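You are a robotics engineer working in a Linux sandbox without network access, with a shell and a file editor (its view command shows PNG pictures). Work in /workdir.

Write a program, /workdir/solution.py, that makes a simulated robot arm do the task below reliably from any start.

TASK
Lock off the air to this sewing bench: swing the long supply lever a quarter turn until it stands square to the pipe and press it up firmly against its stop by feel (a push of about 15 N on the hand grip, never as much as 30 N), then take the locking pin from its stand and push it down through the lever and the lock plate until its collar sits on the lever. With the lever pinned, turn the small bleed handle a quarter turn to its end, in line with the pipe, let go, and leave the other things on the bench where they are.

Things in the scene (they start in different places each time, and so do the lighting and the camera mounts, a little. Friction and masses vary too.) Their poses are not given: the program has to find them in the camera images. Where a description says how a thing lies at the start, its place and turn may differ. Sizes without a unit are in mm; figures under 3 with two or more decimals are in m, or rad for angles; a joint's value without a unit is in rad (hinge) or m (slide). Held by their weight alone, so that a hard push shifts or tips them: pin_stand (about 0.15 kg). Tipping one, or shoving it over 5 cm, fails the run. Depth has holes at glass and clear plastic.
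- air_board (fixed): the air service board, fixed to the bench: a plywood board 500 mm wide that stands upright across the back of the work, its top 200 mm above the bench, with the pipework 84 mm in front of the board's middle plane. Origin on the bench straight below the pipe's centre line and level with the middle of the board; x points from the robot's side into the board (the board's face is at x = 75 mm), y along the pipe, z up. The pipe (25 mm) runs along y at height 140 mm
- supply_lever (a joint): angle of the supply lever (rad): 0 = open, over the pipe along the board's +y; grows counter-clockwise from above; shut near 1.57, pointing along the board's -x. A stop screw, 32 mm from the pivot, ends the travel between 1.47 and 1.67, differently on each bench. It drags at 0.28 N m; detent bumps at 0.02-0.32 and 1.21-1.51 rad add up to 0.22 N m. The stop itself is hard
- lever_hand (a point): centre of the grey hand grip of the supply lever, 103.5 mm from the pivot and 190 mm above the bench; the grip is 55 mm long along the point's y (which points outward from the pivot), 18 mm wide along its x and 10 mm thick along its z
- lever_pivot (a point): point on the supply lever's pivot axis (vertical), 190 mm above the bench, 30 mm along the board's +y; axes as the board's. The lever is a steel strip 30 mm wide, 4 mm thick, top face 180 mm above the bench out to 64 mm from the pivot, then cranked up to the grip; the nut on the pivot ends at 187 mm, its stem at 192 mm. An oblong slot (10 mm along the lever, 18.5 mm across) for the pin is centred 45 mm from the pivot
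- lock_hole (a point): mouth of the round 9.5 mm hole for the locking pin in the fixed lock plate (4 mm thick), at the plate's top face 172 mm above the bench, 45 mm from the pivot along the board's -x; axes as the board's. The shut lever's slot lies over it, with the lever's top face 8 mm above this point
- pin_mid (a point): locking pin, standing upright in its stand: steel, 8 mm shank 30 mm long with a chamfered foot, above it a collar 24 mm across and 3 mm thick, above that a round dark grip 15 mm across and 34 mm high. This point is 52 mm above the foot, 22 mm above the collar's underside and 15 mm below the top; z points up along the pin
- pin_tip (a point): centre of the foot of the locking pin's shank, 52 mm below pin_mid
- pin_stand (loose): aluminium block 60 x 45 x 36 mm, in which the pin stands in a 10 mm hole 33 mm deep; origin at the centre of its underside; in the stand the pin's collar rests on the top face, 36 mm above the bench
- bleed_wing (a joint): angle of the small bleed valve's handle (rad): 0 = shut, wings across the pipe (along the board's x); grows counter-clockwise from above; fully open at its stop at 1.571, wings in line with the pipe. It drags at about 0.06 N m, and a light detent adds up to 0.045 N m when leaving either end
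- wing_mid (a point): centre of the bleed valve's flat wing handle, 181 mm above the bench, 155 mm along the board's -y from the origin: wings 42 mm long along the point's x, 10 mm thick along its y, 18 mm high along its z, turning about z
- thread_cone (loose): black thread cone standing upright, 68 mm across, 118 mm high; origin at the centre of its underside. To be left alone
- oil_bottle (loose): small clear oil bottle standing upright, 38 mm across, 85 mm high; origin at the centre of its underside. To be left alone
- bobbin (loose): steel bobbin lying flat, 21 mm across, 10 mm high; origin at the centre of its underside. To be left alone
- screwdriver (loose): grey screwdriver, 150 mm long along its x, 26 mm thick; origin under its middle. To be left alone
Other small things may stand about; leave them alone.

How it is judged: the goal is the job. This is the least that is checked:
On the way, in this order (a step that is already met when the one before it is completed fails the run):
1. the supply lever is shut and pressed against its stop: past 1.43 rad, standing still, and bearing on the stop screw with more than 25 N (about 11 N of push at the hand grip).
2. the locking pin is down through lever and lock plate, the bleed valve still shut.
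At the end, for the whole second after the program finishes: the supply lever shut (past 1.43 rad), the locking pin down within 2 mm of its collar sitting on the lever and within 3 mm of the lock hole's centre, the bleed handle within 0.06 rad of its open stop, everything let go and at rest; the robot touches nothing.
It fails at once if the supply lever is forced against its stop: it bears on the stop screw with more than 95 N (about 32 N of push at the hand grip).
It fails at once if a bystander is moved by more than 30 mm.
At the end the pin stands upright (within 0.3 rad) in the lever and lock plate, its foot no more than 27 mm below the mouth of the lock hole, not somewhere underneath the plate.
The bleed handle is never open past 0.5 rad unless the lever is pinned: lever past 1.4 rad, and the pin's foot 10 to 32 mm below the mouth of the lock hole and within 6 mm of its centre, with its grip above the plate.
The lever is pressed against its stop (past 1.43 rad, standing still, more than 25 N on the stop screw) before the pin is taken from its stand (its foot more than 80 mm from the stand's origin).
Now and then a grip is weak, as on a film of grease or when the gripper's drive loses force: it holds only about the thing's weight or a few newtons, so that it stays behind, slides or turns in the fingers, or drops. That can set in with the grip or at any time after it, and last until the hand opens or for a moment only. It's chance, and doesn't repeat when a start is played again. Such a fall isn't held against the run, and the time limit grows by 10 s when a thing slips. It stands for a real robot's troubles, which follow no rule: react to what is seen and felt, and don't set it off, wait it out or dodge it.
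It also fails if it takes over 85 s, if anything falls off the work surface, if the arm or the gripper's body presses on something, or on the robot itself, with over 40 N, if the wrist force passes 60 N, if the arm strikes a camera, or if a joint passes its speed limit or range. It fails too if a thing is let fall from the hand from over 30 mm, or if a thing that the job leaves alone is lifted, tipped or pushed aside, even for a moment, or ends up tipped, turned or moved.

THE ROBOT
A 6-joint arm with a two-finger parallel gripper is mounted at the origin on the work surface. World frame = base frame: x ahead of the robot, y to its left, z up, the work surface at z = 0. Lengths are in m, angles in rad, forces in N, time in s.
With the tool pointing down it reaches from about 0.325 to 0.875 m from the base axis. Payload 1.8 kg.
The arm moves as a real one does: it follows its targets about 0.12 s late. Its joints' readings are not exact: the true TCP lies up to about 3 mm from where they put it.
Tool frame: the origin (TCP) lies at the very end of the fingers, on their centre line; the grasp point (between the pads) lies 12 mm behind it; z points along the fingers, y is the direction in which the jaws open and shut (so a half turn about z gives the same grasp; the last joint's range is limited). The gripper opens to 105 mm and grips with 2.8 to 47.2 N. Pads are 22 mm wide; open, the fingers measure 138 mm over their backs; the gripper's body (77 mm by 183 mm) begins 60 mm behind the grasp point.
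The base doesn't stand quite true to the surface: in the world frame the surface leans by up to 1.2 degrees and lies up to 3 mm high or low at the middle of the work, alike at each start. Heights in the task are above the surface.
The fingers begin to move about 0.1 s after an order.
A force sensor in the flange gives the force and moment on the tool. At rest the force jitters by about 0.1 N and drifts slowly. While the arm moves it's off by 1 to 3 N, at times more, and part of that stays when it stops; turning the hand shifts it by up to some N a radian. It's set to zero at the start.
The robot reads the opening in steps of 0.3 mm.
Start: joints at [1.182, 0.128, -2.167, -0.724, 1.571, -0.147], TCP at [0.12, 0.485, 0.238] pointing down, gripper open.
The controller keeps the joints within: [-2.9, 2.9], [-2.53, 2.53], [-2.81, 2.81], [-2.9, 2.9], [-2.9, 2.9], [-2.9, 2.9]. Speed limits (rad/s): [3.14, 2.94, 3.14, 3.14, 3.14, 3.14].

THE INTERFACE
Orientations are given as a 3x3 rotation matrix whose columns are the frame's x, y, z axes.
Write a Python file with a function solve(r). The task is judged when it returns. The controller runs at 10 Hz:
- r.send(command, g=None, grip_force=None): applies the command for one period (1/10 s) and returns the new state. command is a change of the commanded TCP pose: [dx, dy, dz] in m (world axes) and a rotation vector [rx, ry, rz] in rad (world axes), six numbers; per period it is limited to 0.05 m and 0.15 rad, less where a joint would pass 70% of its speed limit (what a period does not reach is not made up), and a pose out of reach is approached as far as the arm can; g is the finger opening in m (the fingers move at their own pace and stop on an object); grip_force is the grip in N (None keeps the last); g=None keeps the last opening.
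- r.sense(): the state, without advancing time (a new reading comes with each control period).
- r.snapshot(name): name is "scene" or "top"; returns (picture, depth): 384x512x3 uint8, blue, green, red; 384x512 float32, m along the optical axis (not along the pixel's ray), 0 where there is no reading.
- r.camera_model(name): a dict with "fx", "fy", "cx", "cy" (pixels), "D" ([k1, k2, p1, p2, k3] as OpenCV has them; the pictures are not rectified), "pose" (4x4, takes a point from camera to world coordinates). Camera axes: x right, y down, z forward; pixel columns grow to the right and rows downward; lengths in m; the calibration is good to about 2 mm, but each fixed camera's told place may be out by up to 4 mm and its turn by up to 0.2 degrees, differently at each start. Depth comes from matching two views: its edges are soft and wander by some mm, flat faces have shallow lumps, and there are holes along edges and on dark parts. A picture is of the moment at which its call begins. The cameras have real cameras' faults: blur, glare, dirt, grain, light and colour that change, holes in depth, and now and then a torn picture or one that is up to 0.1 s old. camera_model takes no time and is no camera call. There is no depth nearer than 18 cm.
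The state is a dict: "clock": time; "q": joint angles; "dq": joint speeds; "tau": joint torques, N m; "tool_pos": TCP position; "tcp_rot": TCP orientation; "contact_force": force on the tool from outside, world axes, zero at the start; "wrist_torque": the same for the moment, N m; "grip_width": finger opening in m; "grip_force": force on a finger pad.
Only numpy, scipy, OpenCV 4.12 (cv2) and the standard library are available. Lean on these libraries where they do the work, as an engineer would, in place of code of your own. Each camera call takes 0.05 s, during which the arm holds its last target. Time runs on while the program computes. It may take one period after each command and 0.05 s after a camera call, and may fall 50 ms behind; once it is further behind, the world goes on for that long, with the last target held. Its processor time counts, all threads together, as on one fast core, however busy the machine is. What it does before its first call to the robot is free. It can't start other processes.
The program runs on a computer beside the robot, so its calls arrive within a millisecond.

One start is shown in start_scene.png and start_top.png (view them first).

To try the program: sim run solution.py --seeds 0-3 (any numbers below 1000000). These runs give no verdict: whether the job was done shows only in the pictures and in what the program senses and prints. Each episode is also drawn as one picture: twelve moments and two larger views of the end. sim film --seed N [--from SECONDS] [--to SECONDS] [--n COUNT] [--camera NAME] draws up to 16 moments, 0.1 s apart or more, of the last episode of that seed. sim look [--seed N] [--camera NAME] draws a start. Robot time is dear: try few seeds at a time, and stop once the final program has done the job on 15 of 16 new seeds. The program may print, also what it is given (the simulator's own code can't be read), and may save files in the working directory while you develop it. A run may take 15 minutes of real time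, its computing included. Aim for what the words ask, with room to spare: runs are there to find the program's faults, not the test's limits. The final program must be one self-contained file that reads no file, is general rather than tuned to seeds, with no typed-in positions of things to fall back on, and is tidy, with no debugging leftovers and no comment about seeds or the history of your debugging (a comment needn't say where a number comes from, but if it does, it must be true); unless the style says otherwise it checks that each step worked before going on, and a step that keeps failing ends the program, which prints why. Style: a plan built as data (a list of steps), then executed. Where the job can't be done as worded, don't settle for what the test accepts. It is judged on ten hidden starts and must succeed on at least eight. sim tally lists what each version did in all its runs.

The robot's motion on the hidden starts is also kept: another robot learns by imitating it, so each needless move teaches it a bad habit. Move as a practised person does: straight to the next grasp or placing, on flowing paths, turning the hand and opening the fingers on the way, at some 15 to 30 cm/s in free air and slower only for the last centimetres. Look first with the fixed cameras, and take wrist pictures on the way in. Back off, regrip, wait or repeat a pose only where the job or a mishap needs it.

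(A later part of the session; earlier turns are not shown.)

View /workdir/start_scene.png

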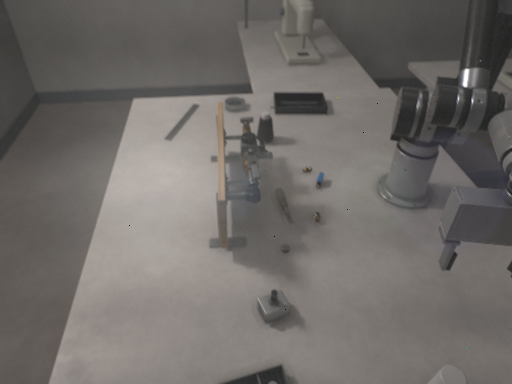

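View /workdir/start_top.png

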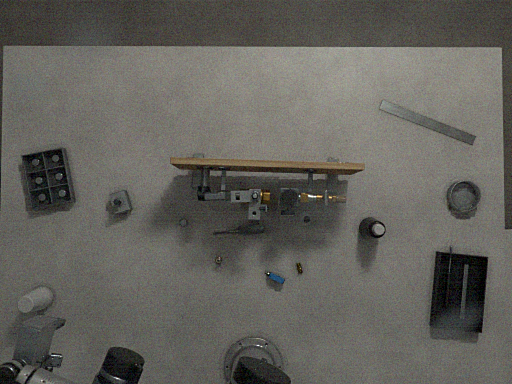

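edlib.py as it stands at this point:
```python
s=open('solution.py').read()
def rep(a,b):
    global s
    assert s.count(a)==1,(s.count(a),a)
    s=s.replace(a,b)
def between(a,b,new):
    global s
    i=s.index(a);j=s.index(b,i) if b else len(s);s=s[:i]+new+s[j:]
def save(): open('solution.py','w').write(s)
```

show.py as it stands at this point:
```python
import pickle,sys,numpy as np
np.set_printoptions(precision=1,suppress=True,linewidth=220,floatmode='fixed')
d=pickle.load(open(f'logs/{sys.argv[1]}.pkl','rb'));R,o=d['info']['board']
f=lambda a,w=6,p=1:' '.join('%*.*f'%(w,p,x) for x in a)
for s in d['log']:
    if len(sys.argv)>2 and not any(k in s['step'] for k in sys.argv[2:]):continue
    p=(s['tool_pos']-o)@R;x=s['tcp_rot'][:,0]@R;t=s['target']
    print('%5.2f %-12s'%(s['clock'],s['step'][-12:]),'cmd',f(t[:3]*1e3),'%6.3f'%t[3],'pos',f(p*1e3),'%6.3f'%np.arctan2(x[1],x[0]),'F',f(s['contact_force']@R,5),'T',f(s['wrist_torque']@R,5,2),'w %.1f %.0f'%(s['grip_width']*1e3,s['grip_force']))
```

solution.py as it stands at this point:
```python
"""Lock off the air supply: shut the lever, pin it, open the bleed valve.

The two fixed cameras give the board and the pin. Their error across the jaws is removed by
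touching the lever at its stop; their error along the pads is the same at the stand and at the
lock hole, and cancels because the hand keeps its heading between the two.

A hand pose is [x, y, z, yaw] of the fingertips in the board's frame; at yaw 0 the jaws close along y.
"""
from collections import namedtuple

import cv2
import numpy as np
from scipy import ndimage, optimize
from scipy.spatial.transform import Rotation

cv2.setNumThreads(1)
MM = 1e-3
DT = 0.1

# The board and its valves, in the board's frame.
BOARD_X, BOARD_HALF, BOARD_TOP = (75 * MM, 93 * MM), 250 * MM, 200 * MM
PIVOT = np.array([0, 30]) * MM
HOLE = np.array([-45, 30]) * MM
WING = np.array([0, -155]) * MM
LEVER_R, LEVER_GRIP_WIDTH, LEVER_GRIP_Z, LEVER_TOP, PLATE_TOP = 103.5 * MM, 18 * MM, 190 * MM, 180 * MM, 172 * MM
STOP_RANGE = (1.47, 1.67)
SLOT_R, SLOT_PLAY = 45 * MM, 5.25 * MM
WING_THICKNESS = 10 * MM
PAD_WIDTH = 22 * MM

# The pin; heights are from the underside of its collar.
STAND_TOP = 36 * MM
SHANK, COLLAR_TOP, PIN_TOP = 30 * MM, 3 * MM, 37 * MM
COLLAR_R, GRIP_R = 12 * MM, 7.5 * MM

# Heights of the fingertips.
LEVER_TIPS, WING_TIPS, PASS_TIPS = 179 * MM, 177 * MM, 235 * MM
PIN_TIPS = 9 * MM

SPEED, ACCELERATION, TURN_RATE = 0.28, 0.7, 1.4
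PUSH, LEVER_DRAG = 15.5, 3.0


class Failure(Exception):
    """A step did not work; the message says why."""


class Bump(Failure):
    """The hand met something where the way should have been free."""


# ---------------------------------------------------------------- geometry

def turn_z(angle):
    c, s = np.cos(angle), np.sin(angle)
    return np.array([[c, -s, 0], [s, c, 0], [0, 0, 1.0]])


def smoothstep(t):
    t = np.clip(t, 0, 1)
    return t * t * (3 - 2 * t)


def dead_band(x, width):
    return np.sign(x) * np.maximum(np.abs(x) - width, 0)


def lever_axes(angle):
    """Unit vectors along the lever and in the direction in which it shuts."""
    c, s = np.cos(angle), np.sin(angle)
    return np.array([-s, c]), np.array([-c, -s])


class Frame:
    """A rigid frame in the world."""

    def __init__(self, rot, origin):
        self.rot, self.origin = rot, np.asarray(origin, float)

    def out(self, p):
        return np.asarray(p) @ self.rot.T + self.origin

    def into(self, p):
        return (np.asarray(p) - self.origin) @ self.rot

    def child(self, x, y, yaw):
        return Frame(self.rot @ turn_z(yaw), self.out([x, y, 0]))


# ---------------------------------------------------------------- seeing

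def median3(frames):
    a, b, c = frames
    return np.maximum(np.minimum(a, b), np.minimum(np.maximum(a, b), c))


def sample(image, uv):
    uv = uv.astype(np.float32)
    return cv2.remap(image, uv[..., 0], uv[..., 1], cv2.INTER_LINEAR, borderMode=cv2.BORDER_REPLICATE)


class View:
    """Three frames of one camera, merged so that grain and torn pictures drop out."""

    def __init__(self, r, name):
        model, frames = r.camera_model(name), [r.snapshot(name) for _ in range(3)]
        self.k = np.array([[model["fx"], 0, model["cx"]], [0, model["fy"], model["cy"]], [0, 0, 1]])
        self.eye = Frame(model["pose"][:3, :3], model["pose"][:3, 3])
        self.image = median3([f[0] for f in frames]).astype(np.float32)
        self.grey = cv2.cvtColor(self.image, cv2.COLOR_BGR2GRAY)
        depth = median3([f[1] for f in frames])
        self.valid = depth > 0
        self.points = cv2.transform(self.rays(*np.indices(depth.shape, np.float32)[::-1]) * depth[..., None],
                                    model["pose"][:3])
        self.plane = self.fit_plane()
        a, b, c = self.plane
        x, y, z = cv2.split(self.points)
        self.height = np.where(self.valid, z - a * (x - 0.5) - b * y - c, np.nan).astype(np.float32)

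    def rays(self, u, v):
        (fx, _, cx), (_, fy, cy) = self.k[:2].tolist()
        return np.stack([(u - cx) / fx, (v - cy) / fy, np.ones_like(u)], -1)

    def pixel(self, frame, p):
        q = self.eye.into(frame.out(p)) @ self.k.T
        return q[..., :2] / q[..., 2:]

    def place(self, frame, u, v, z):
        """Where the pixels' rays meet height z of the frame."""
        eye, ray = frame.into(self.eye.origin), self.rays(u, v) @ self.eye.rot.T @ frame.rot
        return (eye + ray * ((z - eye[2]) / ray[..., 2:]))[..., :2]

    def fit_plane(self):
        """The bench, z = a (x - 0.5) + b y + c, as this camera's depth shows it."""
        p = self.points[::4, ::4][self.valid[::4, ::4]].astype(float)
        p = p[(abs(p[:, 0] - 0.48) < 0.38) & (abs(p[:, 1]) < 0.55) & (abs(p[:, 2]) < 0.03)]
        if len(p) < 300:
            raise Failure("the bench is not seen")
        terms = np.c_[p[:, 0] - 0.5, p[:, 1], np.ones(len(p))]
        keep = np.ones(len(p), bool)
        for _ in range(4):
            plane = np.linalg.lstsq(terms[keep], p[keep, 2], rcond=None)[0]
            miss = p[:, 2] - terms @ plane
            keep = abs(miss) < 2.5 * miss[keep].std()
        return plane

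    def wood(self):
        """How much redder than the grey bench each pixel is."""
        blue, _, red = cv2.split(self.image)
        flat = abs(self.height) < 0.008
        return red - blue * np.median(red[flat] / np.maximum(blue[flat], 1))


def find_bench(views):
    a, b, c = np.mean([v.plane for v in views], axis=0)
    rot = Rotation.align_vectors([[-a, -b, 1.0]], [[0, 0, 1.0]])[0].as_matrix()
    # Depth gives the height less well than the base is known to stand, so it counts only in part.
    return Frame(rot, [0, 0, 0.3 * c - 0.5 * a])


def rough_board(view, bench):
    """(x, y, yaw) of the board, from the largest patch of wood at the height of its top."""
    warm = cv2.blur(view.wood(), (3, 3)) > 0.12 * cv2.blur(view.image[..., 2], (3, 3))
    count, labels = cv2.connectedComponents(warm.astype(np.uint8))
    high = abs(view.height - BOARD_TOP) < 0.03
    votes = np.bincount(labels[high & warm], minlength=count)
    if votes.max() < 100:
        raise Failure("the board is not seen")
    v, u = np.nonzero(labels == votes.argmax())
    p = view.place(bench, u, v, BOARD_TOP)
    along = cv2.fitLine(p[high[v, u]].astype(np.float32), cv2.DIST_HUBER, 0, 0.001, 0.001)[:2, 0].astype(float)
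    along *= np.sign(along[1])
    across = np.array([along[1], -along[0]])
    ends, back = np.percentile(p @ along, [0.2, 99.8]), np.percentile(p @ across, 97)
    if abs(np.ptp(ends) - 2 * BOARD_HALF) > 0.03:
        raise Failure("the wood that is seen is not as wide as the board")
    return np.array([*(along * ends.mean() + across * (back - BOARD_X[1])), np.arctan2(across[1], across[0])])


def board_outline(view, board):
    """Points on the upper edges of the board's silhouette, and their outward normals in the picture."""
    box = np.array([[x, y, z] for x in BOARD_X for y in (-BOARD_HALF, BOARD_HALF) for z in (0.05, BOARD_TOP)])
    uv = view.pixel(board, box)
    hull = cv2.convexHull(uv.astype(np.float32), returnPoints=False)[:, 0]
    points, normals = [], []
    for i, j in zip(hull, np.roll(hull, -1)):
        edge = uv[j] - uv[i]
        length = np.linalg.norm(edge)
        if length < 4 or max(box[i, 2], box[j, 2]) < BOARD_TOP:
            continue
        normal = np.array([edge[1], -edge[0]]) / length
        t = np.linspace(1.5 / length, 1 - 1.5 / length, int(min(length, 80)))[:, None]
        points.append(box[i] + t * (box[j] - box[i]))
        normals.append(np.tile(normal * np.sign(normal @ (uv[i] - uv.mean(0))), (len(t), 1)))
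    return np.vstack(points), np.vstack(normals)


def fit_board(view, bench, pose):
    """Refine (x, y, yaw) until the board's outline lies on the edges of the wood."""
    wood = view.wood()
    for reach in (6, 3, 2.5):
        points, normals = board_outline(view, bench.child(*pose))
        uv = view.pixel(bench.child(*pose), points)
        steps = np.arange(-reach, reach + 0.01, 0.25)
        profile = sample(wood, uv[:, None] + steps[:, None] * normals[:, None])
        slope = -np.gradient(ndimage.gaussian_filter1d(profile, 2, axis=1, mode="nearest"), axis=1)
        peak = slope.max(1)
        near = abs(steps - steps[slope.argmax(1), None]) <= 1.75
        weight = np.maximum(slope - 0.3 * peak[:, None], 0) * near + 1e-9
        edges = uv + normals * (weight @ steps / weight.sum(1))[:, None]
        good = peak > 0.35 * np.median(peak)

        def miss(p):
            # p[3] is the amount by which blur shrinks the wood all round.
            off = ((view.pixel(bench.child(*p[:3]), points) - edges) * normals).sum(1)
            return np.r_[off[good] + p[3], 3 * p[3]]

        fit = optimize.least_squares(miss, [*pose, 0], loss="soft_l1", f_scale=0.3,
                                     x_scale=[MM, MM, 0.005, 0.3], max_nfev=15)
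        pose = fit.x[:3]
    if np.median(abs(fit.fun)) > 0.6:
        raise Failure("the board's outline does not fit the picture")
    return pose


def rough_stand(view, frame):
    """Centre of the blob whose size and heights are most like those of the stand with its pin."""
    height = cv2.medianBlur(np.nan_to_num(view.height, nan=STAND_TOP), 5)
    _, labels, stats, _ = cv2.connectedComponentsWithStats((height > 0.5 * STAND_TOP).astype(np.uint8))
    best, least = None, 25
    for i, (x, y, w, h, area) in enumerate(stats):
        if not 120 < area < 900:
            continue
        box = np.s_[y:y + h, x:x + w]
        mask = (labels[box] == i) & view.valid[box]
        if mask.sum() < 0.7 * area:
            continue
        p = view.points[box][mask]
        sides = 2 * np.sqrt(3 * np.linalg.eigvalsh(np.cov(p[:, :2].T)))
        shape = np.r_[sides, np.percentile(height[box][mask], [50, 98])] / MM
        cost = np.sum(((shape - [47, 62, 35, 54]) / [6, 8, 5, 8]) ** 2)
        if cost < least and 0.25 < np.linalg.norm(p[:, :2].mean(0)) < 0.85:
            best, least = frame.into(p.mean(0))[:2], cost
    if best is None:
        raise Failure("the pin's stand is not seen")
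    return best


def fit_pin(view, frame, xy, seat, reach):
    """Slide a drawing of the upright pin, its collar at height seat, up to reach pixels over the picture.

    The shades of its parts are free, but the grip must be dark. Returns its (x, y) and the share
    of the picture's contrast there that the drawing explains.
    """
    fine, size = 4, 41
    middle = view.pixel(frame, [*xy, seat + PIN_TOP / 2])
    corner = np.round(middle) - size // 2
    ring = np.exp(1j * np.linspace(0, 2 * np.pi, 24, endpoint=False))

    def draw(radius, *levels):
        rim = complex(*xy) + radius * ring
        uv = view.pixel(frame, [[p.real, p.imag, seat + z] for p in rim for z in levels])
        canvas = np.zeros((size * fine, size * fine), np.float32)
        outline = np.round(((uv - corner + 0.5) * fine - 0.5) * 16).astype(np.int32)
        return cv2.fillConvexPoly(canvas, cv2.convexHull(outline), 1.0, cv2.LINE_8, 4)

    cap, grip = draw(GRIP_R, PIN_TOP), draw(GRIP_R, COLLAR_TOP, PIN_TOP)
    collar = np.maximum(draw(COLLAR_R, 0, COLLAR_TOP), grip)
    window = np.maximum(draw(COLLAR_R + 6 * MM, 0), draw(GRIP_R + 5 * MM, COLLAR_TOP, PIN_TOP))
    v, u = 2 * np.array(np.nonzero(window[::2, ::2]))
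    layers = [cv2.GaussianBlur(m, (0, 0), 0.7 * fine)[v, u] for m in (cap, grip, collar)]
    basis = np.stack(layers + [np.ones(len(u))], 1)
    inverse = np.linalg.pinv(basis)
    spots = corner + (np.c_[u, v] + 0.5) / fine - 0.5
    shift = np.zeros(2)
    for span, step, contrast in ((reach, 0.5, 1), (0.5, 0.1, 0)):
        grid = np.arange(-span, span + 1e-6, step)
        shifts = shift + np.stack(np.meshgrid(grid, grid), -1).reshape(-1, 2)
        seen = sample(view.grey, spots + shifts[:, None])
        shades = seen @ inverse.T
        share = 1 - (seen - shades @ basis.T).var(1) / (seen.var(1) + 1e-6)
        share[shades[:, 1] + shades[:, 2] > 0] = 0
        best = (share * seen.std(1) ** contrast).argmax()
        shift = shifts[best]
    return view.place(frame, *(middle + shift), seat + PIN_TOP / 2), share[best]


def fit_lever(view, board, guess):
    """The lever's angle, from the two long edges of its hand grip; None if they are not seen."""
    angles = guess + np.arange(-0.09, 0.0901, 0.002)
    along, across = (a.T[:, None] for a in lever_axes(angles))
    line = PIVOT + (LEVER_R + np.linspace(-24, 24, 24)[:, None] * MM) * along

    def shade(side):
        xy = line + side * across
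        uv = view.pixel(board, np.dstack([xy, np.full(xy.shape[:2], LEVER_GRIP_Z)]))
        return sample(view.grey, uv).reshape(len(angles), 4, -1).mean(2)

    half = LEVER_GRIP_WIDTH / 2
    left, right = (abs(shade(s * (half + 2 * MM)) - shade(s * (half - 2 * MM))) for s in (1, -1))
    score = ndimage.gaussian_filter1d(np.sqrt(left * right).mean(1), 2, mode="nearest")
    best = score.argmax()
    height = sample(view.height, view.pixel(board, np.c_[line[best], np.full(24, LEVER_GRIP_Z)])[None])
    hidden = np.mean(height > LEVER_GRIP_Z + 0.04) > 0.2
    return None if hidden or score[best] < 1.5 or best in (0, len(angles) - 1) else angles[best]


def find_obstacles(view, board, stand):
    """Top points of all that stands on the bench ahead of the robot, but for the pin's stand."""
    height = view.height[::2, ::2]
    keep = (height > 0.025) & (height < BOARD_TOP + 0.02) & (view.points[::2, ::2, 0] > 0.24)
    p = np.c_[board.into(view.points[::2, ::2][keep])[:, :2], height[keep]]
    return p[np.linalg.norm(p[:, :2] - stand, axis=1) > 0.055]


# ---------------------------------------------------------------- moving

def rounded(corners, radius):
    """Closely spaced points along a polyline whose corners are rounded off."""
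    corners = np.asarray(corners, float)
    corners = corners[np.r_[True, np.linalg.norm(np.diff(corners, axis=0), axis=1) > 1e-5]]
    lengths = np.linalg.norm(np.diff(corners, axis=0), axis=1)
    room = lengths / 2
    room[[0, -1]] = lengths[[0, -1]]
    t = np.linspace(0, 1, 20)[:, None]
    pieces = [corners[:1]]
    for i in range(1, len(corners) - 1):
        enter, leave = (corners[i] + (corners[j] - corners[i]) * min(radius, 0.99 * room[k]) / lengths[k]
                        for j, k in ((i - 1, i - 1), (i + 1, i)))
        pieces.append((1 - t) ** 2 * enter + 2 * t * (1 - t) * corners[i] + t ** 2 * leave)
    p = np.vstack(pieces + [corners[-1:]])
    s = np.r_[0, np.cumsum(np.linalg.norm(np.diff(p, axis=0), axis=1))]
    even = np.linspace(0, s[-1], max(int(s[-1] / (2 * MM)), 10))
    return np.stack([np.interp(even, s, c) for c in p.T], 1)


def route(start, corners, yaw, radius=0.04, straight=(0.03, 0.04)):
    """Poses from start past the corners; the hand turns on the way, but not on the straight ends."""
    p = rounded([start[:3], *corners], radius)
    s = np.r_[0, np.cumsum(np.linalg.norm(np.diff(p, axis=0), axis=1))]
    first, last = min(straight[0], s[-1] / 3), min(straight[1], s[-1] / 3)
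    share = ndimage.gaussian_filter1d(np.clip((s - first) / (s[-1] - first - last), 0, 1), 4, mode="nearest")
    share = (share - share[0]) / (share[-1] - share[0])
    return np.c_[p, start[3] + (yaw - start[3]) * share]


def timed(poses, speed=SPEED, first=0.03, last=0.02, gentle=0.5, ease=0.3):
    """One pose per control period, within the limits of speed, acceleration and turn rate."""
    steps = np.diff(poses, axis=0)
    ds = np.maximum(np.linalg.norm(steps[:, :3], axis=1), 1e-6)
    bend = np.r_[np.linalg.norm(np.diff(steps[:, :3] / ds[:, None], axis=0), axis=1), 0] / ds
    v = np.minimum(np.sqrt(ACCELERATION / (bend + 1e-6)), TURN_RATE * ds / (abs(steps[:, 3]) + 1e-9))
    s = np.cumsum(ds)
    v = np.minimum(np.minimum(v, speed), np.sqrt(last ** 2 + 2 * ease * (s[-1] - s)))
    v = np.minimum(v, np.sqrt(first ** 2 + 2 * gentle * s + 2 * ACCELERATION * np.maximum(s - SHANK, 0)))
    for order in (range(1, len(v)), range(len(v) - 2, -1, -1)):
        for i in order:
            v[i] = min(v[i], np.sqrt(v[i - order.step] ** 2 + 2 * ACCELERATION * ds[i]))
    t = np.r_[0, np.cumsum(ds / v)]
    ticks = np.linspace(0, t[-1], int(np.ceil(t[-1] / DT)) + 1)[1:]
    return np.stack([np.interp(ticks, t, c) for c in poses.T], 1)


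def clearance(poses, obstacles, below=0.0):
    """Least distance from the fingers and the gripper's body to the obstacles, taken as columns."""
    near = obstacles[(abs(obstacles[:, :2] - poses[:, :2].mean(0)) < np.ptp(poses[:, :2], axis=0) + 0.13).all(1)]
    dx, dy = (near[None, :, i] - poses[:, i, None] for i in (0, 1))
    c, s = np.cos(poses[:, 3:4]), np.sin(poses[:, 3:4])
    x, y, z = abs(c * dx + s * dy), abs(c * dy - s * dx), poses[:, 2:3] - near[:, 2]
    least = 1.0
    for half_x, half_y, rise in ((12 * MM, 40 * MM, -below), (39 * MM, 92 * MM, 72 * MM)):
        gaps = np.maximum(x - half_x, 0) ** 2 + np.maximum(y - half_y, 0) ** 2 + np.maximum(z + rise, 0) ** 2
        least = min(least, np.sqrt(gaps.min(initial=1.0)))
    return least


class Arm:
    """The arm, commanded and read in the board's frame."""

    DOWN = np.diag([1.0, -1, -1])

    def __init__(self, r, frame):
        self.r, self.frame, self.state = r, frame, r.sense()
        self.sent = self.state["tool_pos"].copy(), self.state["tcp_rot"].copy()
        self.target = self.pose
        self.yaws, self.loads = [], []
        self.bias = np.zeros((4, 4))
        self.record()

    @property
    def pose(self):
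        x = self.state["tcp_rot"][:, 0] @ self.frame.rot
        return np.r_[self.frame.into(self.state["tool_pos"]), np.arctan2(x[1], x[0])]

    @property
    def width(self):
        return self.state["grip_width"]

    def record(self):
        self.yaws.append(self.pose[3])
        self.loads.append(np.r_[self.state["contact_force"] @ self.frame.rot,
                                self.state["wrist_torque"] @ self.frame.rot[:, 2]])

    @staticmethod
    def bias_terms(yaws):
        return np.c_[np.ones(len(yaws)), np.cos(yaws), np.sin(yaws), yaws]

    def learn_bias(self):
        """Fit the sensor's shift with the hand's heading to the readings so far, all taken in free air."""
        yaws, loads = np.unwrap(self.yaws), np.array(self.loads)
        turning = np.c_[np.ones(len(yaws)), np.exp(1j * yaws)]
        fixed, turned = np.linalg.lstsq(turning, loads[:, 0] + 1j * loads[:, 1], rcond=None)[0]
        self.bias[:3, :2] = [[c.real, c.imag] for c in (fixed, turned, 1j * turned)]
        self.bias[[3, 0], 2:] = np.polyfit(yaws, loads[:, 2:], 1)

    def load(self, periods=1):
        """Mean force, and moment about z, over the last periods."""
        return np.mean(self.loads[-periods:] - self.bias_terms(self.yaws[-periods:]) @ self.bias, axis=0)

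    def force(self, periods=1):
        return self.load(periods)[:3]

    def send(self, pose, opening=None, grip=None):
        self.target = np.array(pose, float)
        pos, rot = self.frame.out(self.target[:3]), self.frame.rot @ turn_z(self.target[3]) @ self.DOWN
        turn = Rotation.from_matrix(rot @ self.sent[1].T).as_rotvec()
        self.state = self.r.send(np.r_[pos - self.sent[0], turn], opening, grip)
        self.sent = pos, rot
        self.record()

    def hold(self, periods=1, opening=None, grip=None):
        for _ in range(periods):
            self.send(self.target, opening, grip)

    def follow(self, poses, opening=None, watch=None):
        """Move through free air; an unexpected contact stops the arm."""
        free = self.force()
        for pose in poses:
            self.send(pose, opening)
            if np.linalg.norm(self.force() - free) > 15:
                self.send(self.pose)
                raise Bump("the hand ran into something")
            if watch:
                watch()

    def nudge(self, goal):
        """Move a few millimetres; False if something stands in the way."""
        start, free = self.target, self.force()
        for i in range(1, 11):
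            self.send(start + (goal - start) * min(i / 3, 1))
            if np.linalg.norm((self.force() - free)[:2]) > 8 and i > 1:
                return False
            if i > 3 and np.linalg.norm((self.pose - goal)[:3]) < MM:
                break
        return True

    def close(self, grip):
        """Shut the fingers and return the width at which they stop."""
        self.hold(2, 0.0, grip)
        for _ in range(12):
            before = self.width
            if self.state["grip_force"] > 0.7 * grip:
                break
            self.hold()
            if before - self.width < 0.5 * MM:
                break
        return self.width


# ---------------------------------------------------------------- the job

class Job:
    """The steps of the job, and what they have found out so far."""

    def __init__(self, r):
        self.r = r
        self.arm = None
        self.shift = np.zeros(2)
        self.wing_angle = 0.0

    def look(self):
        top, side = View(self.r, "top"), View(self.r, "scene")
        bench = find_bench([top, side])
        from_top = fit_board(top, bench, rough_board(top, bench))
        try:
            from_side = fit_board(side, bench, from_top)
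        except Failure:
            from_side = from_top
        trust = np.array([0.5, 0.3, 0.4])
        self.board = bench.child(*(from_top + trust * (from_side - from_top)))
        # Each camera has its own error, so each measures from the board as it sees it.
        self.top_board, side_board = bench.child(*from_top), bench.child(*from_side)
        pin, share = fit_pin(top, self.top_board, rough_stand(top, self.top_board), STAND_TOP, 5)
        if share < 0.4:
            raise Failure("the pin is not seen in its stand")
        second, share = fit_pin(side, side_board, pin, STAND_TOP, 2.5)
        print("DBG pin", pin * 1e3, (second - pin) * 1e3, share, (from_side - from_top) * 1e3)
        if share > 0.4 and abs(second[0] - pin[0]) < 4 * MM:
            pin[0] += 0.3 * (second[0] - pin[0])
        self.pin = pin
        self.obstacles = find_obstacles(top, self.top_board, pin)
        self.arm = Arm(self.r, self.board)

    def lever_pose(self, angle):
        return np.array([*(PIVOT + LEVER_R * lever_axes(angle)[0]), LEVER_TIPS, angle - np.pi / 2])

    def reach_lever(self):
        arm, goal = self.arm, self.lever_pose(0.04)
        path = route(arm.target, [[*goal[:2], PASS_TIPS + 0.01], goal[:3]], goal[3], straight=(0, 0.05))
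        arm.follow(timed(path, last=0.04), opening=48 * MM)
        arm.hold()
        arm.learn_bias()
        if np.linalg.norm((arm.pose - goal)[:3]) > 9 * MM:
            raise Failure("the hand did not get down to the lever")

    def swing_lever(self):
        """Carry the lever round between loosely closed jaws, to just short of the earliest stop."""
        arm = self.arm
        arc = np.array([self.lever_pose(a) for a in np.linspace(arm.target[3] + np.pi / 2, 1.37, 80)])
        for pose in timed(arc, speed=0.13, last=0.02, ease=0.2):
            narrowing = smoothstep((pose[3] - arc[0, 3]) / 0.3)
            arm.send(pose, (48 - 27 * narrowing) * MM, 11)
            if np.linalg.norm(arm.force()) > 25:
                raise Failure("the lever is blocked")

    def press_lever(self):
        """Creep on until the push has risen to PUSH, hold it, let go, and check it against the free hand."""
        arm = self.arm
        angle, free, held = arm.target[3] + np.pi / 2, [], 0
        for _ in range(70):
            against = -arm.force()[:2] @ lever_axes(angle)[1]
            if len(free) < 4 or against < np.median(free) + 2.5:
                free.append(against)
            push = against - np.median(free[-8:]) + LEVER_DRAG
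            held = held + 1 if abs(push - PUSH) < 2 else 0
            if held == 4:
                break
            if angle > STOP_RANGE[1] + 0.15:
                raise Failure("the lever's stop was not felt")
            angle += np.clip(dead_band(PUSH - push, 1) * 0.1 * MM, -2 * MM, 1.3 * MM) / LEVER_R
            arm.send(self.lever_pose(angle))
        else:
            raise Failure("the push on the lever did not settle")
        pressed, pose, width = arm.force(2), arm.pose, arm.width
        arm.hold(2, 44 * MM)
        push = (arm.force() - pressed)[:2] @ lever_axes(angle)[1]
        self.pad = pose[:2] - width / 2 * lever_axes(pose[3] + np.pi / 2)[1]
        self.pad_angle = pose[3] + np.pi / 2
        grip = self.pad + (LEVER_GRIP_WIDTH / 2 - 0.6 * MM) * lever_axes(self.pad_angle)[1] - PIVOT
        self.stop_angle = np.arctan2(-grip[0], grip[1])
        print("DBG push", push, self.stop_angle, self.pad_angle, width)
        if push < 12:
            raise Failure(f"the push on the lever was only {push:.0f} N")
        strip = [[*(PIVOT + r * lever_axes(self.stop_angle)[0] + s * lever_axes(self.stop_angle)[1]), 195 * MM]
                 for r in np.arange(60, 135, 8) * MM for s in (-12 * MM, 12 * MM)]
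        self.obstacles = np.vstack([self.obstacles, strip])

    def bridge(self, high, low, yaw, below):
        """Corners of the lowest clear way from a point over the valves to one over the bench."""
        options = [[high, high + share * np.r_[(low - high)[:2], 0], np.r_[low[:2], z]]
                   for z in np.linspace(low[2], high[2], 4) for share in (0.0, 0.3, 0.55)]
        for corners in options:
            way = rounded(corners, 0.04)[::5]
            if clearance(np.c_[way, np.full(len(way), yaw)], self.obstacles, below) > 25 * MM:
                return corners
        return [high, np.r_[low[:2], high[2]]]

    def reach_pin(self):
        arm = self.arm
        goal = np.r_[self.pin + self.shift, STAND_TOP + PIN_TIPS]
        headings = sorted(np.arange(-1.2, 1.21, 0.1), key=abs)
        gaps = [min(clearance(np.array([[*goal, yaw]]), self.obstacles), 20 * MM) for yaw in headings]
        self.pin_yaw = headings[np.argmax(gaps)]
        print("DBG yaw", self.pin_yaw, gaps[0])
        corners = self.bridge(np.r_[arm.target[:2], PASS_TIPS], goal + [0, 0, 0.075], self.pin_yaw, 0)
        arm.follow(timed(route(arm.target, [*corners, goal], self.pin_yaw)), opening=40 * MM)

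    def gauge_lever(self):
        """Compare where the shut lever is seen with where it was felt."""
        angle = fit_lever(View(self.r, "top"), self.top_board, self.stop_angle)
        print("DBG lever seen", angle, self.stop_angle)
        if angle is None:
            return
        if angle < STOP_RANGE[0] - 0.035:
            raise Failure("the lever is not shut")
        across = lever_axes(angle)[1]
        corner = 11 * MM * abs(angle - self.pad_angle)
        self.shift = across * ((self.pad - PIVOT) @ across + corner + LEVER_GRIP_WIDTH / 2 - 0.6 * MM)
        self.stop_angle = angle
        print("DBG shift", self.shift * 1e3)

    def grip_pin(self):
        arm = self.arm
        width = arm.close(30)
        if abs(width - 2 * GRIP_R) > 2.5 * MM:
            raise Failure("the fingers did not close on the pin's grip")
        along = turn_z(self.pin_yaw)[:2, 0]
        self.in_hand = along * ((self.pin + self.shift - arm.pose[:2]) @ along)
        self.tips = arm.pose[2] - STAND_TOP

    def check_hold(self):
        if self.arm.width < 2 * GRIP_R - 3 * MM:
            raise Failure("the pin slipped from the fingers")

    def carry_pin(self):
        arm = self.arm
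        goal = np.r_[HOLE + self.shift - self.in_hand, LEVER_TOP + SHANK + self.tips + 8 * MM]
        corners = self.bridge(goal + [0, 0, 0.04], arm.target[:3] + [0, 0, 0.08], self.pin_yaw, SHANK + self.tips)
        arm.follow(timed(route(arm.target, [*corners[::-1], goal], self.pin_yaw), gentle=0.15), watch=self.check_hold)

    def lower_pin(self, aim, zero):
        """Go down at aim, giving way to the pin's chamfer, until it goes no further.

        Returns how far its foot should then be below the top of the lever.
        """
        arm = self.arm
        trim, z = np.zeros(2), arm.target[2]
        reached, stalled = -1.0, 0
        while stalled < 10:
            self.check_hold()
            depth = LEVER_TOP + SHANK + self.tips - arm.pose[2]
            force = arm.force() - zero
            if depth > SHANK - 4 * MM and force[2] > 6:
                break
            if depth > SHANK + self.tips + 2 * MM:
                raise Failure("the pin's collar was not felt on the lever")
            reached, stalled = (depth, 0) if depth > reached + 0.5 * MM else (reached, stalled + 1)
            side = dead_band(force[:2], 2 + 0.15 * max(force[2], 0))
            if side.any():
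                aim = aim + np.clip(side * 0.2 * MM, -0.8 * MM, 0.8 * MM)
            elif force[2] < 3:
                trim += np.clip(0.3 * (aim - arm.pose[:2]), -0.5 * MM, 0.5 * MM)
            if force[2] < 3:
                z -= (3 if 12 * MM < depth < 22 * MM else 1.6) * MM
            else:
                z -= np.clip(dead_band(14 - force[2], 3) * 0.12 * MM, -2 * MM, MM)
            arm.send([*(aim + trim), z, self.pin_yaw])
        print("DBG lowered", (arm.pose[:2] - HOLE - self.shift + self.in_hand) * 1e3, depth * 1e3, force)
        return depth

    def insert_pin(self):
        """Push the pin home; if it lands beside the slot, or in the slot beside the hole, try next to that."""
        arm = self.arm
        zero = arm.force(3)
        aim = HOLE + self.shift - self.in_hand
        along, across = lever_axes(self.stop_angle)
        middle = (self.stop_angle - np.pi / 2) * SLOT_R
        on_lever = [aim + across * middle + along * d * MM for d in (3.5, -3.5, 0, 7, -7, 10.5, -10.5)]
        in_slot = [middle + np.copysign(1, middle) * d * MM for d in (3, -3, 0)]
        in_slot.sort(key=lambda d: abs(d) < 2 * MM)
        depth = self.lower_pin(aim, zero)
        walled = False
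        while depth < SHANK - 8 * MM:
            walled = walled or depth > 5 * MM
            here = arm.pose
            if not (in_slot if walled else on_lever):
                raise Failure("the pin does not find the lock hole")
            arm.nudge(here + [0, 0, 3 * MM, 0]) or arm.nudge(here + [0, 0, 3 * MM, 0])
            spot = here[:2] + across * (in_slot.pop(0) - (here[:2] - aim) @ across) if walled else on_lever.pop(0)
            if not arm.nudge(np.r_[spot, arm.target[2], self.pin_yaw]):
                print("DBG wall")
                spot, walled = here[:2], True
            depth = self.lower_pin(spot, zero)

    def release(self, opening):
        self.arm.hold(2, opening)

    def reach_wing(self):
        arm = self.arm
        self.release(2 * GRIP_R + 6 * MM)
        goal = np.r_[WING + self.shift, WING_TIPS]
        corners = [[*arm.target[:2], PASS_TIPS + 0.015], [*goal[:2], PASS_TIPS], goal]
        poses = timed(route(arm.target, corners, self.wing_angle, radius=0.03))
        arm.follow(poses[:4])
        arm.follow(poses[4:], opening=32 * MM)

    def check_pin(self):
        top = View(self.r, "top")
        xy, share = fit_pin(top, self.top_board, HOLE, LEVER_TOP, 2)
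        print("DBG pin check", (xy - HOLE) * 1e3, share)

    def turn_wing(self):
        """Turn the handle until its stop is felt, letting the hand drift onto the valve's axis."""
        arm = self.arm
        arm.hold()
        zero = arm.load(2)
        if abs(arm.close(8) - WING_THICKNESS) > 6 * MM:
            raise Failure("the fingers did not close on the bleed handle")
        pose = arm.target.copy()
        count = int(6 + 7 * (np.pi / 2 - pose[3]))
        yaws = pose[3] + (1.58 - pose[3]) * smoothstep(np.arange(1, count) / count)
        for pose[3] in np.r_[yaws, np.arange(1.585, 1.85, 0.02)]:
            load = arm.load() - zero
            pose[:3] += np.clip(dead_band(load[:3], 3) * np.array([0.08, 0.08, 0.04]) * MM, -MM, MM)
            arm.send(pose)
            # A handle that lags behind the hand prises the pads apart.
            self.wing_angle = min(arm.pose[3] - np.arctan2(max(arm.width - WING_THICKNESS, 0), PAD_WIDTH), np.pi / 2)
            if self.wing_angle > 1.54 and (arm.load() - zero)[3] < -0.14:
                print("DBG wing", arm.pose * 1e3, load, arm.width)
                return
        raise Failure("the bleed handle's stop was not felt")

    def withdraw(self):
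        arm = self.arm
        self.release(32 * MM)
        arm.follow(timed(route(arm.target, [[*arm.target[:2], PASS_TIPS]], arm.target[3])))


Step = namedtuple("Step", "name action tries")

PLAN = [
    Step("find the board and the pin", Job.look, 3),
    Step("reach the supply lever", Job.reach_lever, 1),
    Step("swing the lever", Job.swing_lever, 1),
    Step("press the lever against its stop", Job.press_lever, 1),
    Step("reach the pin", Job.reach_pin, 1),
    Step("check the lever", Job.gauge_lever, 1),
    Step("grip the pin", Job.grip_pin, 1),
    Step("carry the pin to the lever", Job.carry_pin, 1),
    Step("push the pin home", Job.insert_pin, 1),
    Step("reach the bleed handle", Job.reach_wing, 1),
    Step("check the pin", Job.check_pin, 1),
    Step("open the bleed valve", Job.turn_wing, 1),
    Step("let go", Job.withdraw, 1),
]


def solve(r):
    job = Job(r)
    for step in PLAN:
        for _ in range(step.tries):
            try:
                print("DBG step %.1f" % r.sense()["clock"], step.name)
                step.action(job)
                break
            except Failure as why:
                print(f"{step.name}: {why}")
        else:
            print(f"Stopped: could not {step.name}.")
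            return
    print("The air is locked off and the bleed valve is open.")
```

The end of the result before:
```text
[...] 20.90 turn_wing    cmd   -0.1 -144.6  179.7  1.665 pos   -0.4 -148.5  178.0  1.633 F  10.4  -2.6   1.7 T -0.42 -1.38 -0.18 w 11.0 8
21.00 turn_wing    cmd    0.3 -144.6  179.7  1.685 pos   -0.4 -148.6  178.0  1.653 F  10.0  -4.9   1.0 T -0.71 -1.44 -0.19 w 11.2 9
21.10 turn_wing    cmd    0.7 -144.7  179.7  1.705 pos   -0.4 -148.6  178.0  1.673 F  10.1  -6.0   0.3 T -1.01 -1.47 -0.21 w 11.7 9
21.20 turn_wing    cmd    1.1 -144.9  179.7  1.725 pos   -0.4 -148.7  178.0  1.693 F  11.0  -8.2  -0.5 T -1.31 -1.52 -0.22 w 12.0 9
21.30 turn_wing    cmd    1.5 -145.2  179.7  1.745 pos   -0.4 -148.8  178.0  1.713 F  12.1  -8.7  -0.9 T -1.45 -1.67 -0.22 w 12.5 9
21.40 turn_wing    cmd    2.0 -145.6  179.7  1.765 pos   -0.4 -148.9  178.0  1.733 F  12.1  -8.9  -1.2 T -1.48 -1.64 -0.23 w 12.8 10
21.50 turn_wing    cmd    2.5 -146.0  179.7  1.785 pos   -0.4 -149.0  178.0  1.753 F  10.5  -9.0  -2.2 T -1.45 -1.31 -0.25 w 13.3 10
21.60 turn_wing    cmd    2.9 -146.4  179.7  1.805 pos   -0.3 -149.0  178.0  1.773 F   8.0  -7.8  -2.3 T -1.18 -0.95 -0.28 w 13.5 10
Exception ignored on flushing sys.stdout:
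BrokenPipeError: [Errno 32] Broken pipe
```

```bash
cd /workdir; cat > ed3.py <<'E'
from edlib import *
between('    def nudge(','    def close(','')
between('        second, share = fit_pin(side','        self.pin = pin','')
rep('self.top_board, side_board = bench.child(*from_top), bench.child(*from_side)','self.top_board = bench.child(*from_top)')
rep('# Each camera has its own error, so each measures from the board as it sees it.','# What the top camera sees is measured from the board as that camera sees it.')
rep('trust = np.array([0.5, 0.3, 0.4])','trust = np.array([0.5, 0.3, 0.25])')
rep('self.obstacles), 20 * MM) for','self.obstacles), 12 * MM) for')
between('    def lower_pin','    def release','''    def depth(self):
        """How far the pin's foot is below the top of the lever, if it has not slid in the fingers."""
        return LEVER_TOP + SHANK + self.tips - self.arm.pose[2]

    def press_on(self, xy, force, push, grip):
        """One period of going down at xy: freely, or leaning on the pin with push newtons."""
        if force[2] < 3:
            step = (3 if 12 * MM < self.depth() < 22 * MM else 1.6) * MM
        else:
            step = np.clip(dead_band(push - force[2], 2.5) * 0.12 * MM, -MM, MM)
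        self.arm.send([*xy, self.arm.target[2] - step, self.pin_yaw], grip=grip)
        self.check_hold()

    def lower_pin(self, aim, zero):
        """Go down at aim until the pin goes no further.

        When it touches, the grip is eased and the hand gives way, so that its chamfer can lead it in.
        """
        arm = self.arm
        trim, give, grip = np.zeros(2), np.zeros(2), FIRM_GRIP
        reached, stalled = -1.0, 0
        while stalled < 9:
            depth, force = self.depth(), arm.force() - zero
            if depth > SHANK - 4 * MM and force[2] > 6:
                break
            if depth > SHANK + self.tips + 2 * MM:
                raise Failure("the pin's collar was not felt on the lever")
            reached, stalled = (depth, 0) if depth > reached + 0.7 * MM else (reached, stalled + 1)
            side = np.clip(dead_band(force[:2], 2) * 0.4 * MM, -0.8 * MM, 0.8 * MM)
            if force[2] > 3:
                grip, give = EASY_GRIP, np.clip(give + side, -4 * MM, 4 * MM)
            elif side.any() or give.any():
                aim, give = aim + 0.4 * side + 0.3 * give, 0 * give
            else:
                trim += np.clip(0.3 * (aim - arm.pose[:2]), -0.5 * MM, 0.5 * MM)
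            self.press_on(aim + trim + give, force, 11, grip)
        print("DBG lowered %.1f" % arm.state["clock"], (arm.pose[:2] - HOLE - self.shift + self.in_hand) * 1e3, depth * 1e3, force)

    def slide_pin(self, ends, zero):
        """Slide the pin's foot along the slot to each of the ends (values of y); True when it drops."""
        arm = self.arm
        level, xy = self.depth(), arm.target[:2].copy()
        for end in ends:
            way = np.sign(end - arm.pose[1])
            xy[1] = arm.pose[1] + way * MM
            for _ in range(22):
                force = arm.force() - zero
                if self.depth() > level + 1.5 * MM:
                    print("DBG dropped")
                    return True
                if way * (arm.pose[1] - end) > 0 or -way * force[1] > 9:
                    break
                xy[1] += way * 0.8 * MM * (force[2] > 3)
                self.press_on(xy, force, 8, FIRM_GRIP)
            print("DBG slid", (arm.pose[:2] - HOLE - self.shift + self.in_hand) * 1e3, force)
        return False

    def hop_pin(self, spot):
        """Lift the pin clear of the lever and move it over spot."""
        arm = self.arm
        here = arm.pose
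        z = here[2] + max(self.depth(), 0) + 11 * MM
        arm.send([*arm.target[:2], here[2] + 3 * MM, self.pin_yaw], grip=FIRM_GRIP)
        for share in (0, 0, 0.4, 0.8, 1):
            arm.send([*(here[:2] + share * (spot - here[:2])), min(z, arm.target[2] + 5 * MM), self.pin_yaw])
        self.check_hold()

    def insert_pin(self):
        """Push the pin home; if it lands beside the slot, or in the slot beside the hole, feel for it."""
        arm = self.arm
        zero = arm.force(3)
        aim = HOLE + self.shift - self.in_hand
        along = lever_axes(self.stop_angle)[0]
        slot = aim + SLOT_R * along - (HOLE - PIVOT)
        ends = slot[1] + SLOT_PLAY * np.array([-1, 1])
        spots = [(aim + slot) / 2 + along * d * MM for d in (3.5, -3.5, 7, -7, 0, 10.5, -10.5)]
        self.lower_pin(aim, zero)
        while self.depth() < SHANK - 8 * MM:
            if self.depth() > 5.5 * MM and self.slide_pin(sorted(ends, key=lambda y: abs(y - aim[1])), zero):
                spot = arm.pose[:2]
            elif spots:
                spot = spots.pop(0)
                self.hop_pin(spot)
            else:
                raise Failure("the pin does not find the lock hole")
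            self.lower_pin(spot, zero)

''')
rep('arm.close(30)','arm.close(FIRM_GRIP)')
rep('PUSH, LEVER_DRAG = 15.5, 3.0\n','PUSH, LEVER_DRAG = 15.5, 3.0\nFIRM_GRIP, EASY_GRIP = 35, 9\n')
between('''        for pose[3] in np.r_[yaws''','    def withdraw','''        twist = 0.0
        for pose[3] in np.r_[yaws, np.arange(1.585, 1.72, 0.02)]:
            pose[:3] += np.clip(dead_band(arm.force() - zero, 3) * np.array([0.08, 0.08, 0.04]) * MM, -MM, MM)
            arm.send(pose)
            # A handle that lags behind the hand prises the pads apart.
            self.wing_angle = min(arm.pose[3] - np.arctan2(max(arm.width - WING_THICKNESS, 0), PAD_WIDTH), np.pi / 2)
            if arm.pose[3] < 1.55:
                twist = arm.load()[3]
            elif self.wing_angle > 1.55 and arm.load()[3] < twist - 0.06:
                break
        print("DBG wing", arm.pose * 1e3, arm.load()[3] - twist, arm.width)
        if self.wing_angle < 1.54:
            raise Failure("the bleed handle did not follow the fingers")

''')
rep('zero = arm.load(2)','zero = arm.force(2)')
save()
E
python3 ed3.py
cat > test_ins.txt <<'E'

def _multi(job):
    arm=job.arm; base=job.in_hand.copy()
    for k,off in enumerate(OFFS):
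        job.in_hand=base-np.array(off)*MM
        goal=np.r_[HOLE+job.shift-job.in_hand,LEVER_TOP+SHANK+job.tips+8*MM]
        if k:
            arm.hold(2,0,FIRM_GRIP)
            arm.follow(timed(route(arm.target,[np.r_[arm.pose[:2],goal[2]+.015]],job.pin_yaw),gentle=.1))
            arm.follow(timed(route(arm.target,[goal],job.pin_yaw)))
        t=arm.state['clock'];print('--- off',off,'t',t)
        try: job.insert_pin()
        except Failure as e: print('FAIL',e)
        print('took %.1f'%(arm.state['clock']-t))
PLAN=PLAN[:8]+[Step('multi',_multi,1)]
E
(cat solution.py; echo "OFFS=[(0,0),(2,0),(-3.5,0),(-1.5,3.5),(-1.5,-3.5),(4,0)]"; cat test_ins.txt wrap.txt) > dev.py; sim run dev.py --seeds 10 | grep -v "DBG step"
```

```text
seed 10: ran (22.45 s)
  peaks (forces smoothed over 0.04 s; joint_speed as a share of its limit): {'wrist_N': 22.39, 'joint_speed': 0.46}
  printed:
    DBG push 14.887438866367013 1.642984804673509 1.6932449869162933 0.021165000000000003
    DBG yaw 1.1102230246251565e-15 0.012
    DBG lever seen 1.638984804673509 1.642984804673509
    DBG shift [ 0.07 -1.02]
    --- off (0, 0) t 14.55
    DBG lowered 16.9 [1.37 0.21] 5.457249474110304 [-1.93 -0.34 13.13]
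    DBG lowered 20.2 [-1.83 -1.31] 34.77576291734022 [-5.45  8.15 15.48]
    took 5.7
    multi: the hand ran into something
    Stopped: could not multi.
    LOG 0b4b
seed 10 drawn, picture: /workdir/pics/film_29_10.png
1 run
```

```bash
cd /workdir; python3 show.py 0b4b insert _multi "" | awk '$1>14.3'
```

```text
14.35 carry_pin    cmd  -45.4   28.7  235.2  0.000 pos  -42.4   27.0  250.1 -0.000 F   1.8   2.8  -0.3 T -0.04  0.05 -0.01 w 14.3 35
14.45 carry_pin    cmd  -45.3   28.9  230.7  0.000 pos  -42.8   28.6  241.1 -0.001 F   1.7   1.3  -0.7 T -0.03  0.04  0.01 w 14.3 35
14.55 carry_pin    cmd  -45.3   29.0  228.8  0.000 pos  -43.9   29.1  234.6 -0.001 F   1.5   1.8  -0.9 T -0.05  0.06  0.02 w 14.3 35
14.65 pin/press_on cmd  -45.8   28.9  227.2  0.000 pos  -44.4   29.2  231.2 -0.001 F   1.8   2.8  -0.7 T -0.06  0.04 -0.01 w 14.3 35
14.75 pin/press_on cmd  -46.0   28.9  225.6  0.000 pos  -44.9   29.3  229.5 -0.001 F   1.5   2.8  -0.3 T -0.06  0.04 -0.01 w 14.3 35
14.85 pin/press_on cmd  -46.2   28.8  224.0  0.000 pos  -45.3   29.3  227.8 -0.000 F   2.3   2.6  -0.9 T -0.05  0.05  0.00 w 14.3 35
14.95 pin/press_on cmd  -46.2   28.7  222.4  0.000 pos  -45.7   29.3  225.8 -0.000 F   1.9   2.7  -0.7 T -0.06  0.05 -0.01 w 14.3 35
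15.05 pin/press_on cmd  -46.0   28.6  220.8  0.000 pos  -45.8   29.3  223.9 -0.000 F   2.1   2.6  -0.9 T -0.04  0.03 -0.00 w 14.3 35
15.15 pin/press_on cmd  -45.9   28.5  219.2  0.000 pos  -45.8   29.3  222.1 -0.000 F   2.7   2.3  -0.7 T -0.05  0.05  0.01 w 14.3 35
15.25 pin/press_on cmd  -45.7   28.4  217.6  0.000 pos  -45.7   29.3  220.4 -0.000 F   1.6   2.7  -0.6 T -0.05  0.04 -0.00 w 14.3 35
15.35 pin/press_on cmd  -45.6   28.3  216.0  0.000 pos  -45.3   29.3  219.1 -0.000 F   0.9   2.3   3.6 T -0.04  0.25  0.00 w 14.3 35
15.45 pin/press_on cmd  -45.6   28.3  215.5  0.000 pos  -44.1   29.2  218.9 -0.001 F   0.2   1.2   9.1 T -0.27  0.38 -0.00 w 14.8 9
15.55 pin/press_on cmd  -45.6   28.3  215.5  0.000 pos  -43.6   29.1  218.8 -0.001 F   0.3   1.3  10.1 T -0.21  0.43  0.00 w 14.8 9
15.65 pin/press_on cmd  -45.6   28.3  215.5  0.000 pos  -44.6   29.2  217.5 -0.000 F   2.4   2.5  -0.4 T -0.01  0.07  0.01 w 14.8 4
15.75 pin/press_on cmd  -45.8   28.2  213.9  0.000 pos  -45.1   29.2  216.5 -0.000 F   2.5   1.9   0.6 T -0.03  0.05  0.02 w 14.8 4
15.85 pin/press_on cmd  -45.9   28.1  212.3  0.000 pos  -45.1   29.2  215.8 -0.000 F   1.8   2.1   6.4 T -0.02  0.23  0.01 w 14.8 9
15.95 pin/press_on cmd  -45.9   28.1  212.1  0.000 pos  -44.3   29.2  215.5  0.000 F  -0.1   1.8  12.0 T -0.00  0.50  0.02 w 14.8 9
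16.05 pin/press_on cmd  -45.9   28.1  212.1  0.000 pos  -44.0   29.2  215.4  0.000 F  -0.2   1.6  12.8 T  0.00  0.47  0.01 w 14.8 9
16.15 pin/press_on cmd  -45.9   28.1  212.1  0.000 pos  -43.9   29.2  215.3  0.000 F  -0.2   1.6  12.9 T  0.00  0.48  0.01 w 14.8 9
16.25 pin/press_on cmd  -45.9   28.1  212.1  0.000 pos  -43.9   29.2  215.3  0.000 F  -0.3   1.7  12.6 T  0.00  0.48  0.01 w 14.8 9
16.35 pin/press_on cmd  -45.9   28.1  212.1  0.000 pos  -44.0   29.2  215.3  0.000 F  -0.1   1.6  12.5 T  0.00  0.48  0.01 w 14.8 9
16.45 pin/press_on cmd  -45.9   28.1  212.1  0.000 pos  -44.0   29.2  215.3  0.000 F  -0.5   1.9  12.5 T -0.01  0.48  0.01 w 14.8 9
16.55 pin/press_on cmd  -46.0   28.1  212.1  0.000 pos  -43.9   29.2  215.3  0.000 F  -0.2   1.8  12.5 T -0.00  0.48  0.01 w 14.8 9
16.65 pin/press_on cmd  -46.0   28.1  212.1  0.000 pos  -43.9   29.2  215.4  0.000 F  -0.5   2.0  12.4 T  0.00  0.48  0.01 w 14.8 9
16.75 pin/press_on cmd  -46.1   28.1  212.1  0.000 pos  -44.0   29.2  215.3  0.000 F  -0.3   1.6  12.5 T  0.00  0.48  0.01 w 14.8 9
16.85 pin/press_on cmd  -46.1   28.1  212.1  0.000 pos  -43.9   29.2  215.3  0.000 F  -0.5   1.8  12.7 T -0.00  0.48  0.01 w 14.8 9
16.95 _pin/hop_pin cmd  -46.1   28.1  218.3  0.000 pos  -44.0   29.2  215.3  0.000 F  -1.1   1.8  13.4 T -0.01  0.68  0.02 w 14.3 35
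17.05 _pin/hop_pin cmd  -43.9   29.2  223.3  0.000 pos  -45.3   29.2  215.3  0.000 F   3.5   2.8  10.0 T -0.06 -0.51 -0.00 w 14.3 35
17.15 _pin/hop_pin cmd  -43.9   29.2  228.3  0.000 pos  -48.3   29.3  215.3  0.000 F   1.3   1.9  -1.4 T -0.03  0.07  0.01 w 14.3 35
17.25 _pin/hop_pin cmd  -45.9   28.4  231.8  0.000 pos  -47.3   29.2  221.1  0.000 F   2.0   2.2  -0.9 T -0.04  0.01  0.01 w 14.3 35
17.35 _pin/hop_pin cmd  -47.8   27.6  231.8  0.000 pos  -46.9   29.2  228.3  0.000 F   2.0   2.0  -0.0 T -0.04  0.01 -0.00 w 14.3 35
17.45 _pin/hop_pin cmd  -48.8   27.2  231.8  0.000 pos  -47.2   29.2  232.6  0.000 F   2.9   1.6  -1.2 T -0.01  0.04  0.03 w 14.3 35
17.55 pin/press_on cmd  -49.2   26.7  230.2  0.000 pos  -47.1   29.2  234.0  0.002 F   1.9   2.0  -1.6 T -0.02  0.02  0.00 w 14.3 35
17.65 pin/press_on cmd  -49.7   26.2  228.6  0.000 pos  -47.2   29.2  234.0  0.004 F   2.1   1.9  -1.4 T -0.02 -0.00  0.01 w 14.3 35
17.75 pin/press_on cmd  -50.2   25.7  227.0  0.000 pos  -48.9   29.2  232.2  0.005 F   2.0   1.4  -1.2 T -0.02  0.04  0.02 w 14.3 35
17.85 pin/press_on cmd  -50.1   25.2  225.4  0.000 pos  -49.5   28.5  231.5  0.005 F   2.3   2.6  -1.1 T -0.03  0.04  0.01 w 14.3 35
17.95 pin/press_on cmd  -49.9   24.8  223.8  0.000 pos  -49.6   27.1  229.5  0.003 F   2.2   1.1  -0.1 T -0.04  0.05  0.02 w 14.3 35
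18.05 pin/press_on cmd  -49.7   24.8  222.2  0.000 pos  -49.6   26.0  226.4  0.001 F   2.4   2.0  -0.4 T -0.05  0.05  0.00 w 14.3 35
18.15 pin/press_on cmd  -49.4   25.2  220.6  0.000 pos  -49.5   25.6  223.8  0.000 F   1.9   1.9  -1.0 T -0.04  0.03 -0.00 w 14.3 35
18.25 pin/press_on cmd  -49.2   25.7  219.0  0.000 pos  -49.3   25.6  221.9  0.000 F   2.0   2.1  -0.5 T -0.04  0.04  0.01 w 14.3 35
18.35 pin/press_on cmd  -49.0   26.2  217.4  0.000 pos  -49.0   25.6  220.2  0.000 F   2.2   2.3  -0.3 T -0.06  0.06  0.00 w 14.3 35
18.45 pin/press_on cmd  -49.0   26.7  215.8  0.000 pos  -48.8   25.6  218.6  0.000 F   1.6   2.1   0.1 T -0.06  0.05 -0.00 w 14.3 35
18.55 pin/press_on cmd  -49.0   27.2  214.2  0.000 pos  -48.6   25.6  216.9 -0.001 F   1.7   1.5  -1.0 T -0.03  0.03  0.02 w 14.3 35
18.65 pin/press_on cmd  -49.0   27.7  212.6  0.000 pos  -48.6   25.6  215.3 -0.003 F   1.5   1.8  -0.7 T -0.04  0.04 -0.00 w 14.3 35
18.75 pin/press_on cmd  -49.0   28.2  211.0  0.000 pos  -48.5   25.6  213.7 -0.004 F   1.7   2.0  -1.0 T -0.04  0.04  0.01 w 14.3 35
18.85 pin/press_on cmd  -49.1   28.6  209.4  0.000 pos  -48.6   25.8  212.1 -0.005 F   1.7   1.9  -0.7 T -0.05  0.05  0.01 w 14.3 35
18.95 pin/press_on cmd  -49.2   29.1  207.8  0.000 pos  -48.7   27.1  210.5 -0.003 F   1.5   1.6  -0.2 T -0.04  0.03 -0.01 w 14.3 35
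19.05 pin/press_on cmd  -49.2   29.1  206.2  0.000 pos  -48.9   28.4  208.9 -0.002 F   1.8   2.0  -0.0 T -0.05  0.06  0.01 w 14.3 35
19.15 pin/press_on cmd  -49.2   28.7  204.6  0.000 pos  -49.0   29.2  207.3 -0.001 F   1.8   2.0  -0.9 T -0.04  0.05  0.02 w 14.3 35
19.25 pin/press_on cmd  -49.1   28.2  201.6  0.000 pos  -48.9   29.3  205.7 -0.001 F   1.9   1.7  -0.1 T -0.04  0.05  0.00 w 14.3 35
19.35 pin/press_on cmd  -49.0   27.7  198.6  0.000 pos  -48.9   29.3  203.2 -0.001 F   1.4   2.4  -0.1 T -0.06  0.05 -0.01 w 14.3 35
19.45 pin/press_on cmd  -49.0   27.2  195.6  0.000 pos  -49.0   29.3  199.9 -0.001 F   2.6   1.9   0.2 T -0.05  0.06  0.02 w 14.3 35
19.55 pin/press_on cmd  -48.9   26.7  192.6  0.000 pos  -49.0   29.3  196.8  0.001 F   2.4   1.2  -0.2 T -0.06 -0.00  0.04 w 14.3 35
19.65 pin/press_on cmd  -48.9   26.2  191.0  0.000 pos  -49.0   29.3  193.9  0.003 F   2.3   1.9  -0.4 T -0.09 -0.08 -0.00 w 14.3 35
19.75 pin/press_on cmd  -48.8   25.7  189.4  0.000 pos  -49.0   29.3  191.9  0.004 F   2.3   1.4  -0.8 T -0.09 -0.08  0.01 w 14.3 35
19.85 pin/press_on cmd  -48.7   25.2  187.8  0.000 pos  -48.9   29.2  190.5  0.005 F   1.7   1.7   0.4 T -0.04 -0.01 -0.01 w 14.3 35
19.95 pin/press_on cmd  -48.7   24.7  186.2  0.000 pos  -48.6   28.1  189.2  0.004 F   2.8   4.3   0.4 T  0.52 -0.18 -0.00 w 14.3 35
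20.05 pin/press_on cmd  -48.7   24.8  184.6  0.000 pos  -48.3   27.7  187.8  0.003 F   2.4   8.3   1.0 T  1.41 -0.12  0.02 w 14.3 35
20.15 pin/press_on cmd  -48.7   25.1  183.0  0.000 pos  -48.2   27.7  186.3  0.003 F   2.3  10.2   4.3 T  1.57  0.00  0.03 w 14.3 35
20.25 pin/press_on cmd  -48.7   25.9  182.6  0.000 pos  -47.2   27.7  186.0  0.003 F  -3.8  10.1  14.8 T  1.57  1.12  0.03 w 14.8 9
20.35              cmd  -48.7   25.9  182.6  0.000 pos  -46.8   27.7  186.0  0.003 F  -7.9  10.7  18.8 T  1.66  1.90  0.02 w 14.3 35
20.45              cmd  -48.7   25.9  182.6  0.000 pos  -46.8   27.7  186.0  0.003 F  -7.6  10.9  18.6 T  1.69  1.85  0.02 w 14.3 35
20.55              cmd  -48.5   26.0  186.3  0.000 pos  -46.8   27.7  185.9  0.003 F  -7.5  11.0  18.4 T  1.69  1.84  0.03 w 14.3 35
20.65              cmd  -48.4   26.2  190.9  0.000 pos  -47.1   27.7  186.0  0.003 F   1.2  10.6  14.7 T  1.69  0.14  0.03 w 14.3 35
20.75              cmd  -48.2   26.3  196.5  0.000 pos  -49.4   27.8  186.6  0.003 F  12.7  10.0  -4.2 T  1.70 -2.15  0.03 w 14.3 35
20.85              cmd  -49.4   27.8  186.6  0.003 pos  -49.7   27.7  189.8  0.003 F   9.8   8.3  -1.4 T  1.40 -1.54  0.04 w 14.3 35
```

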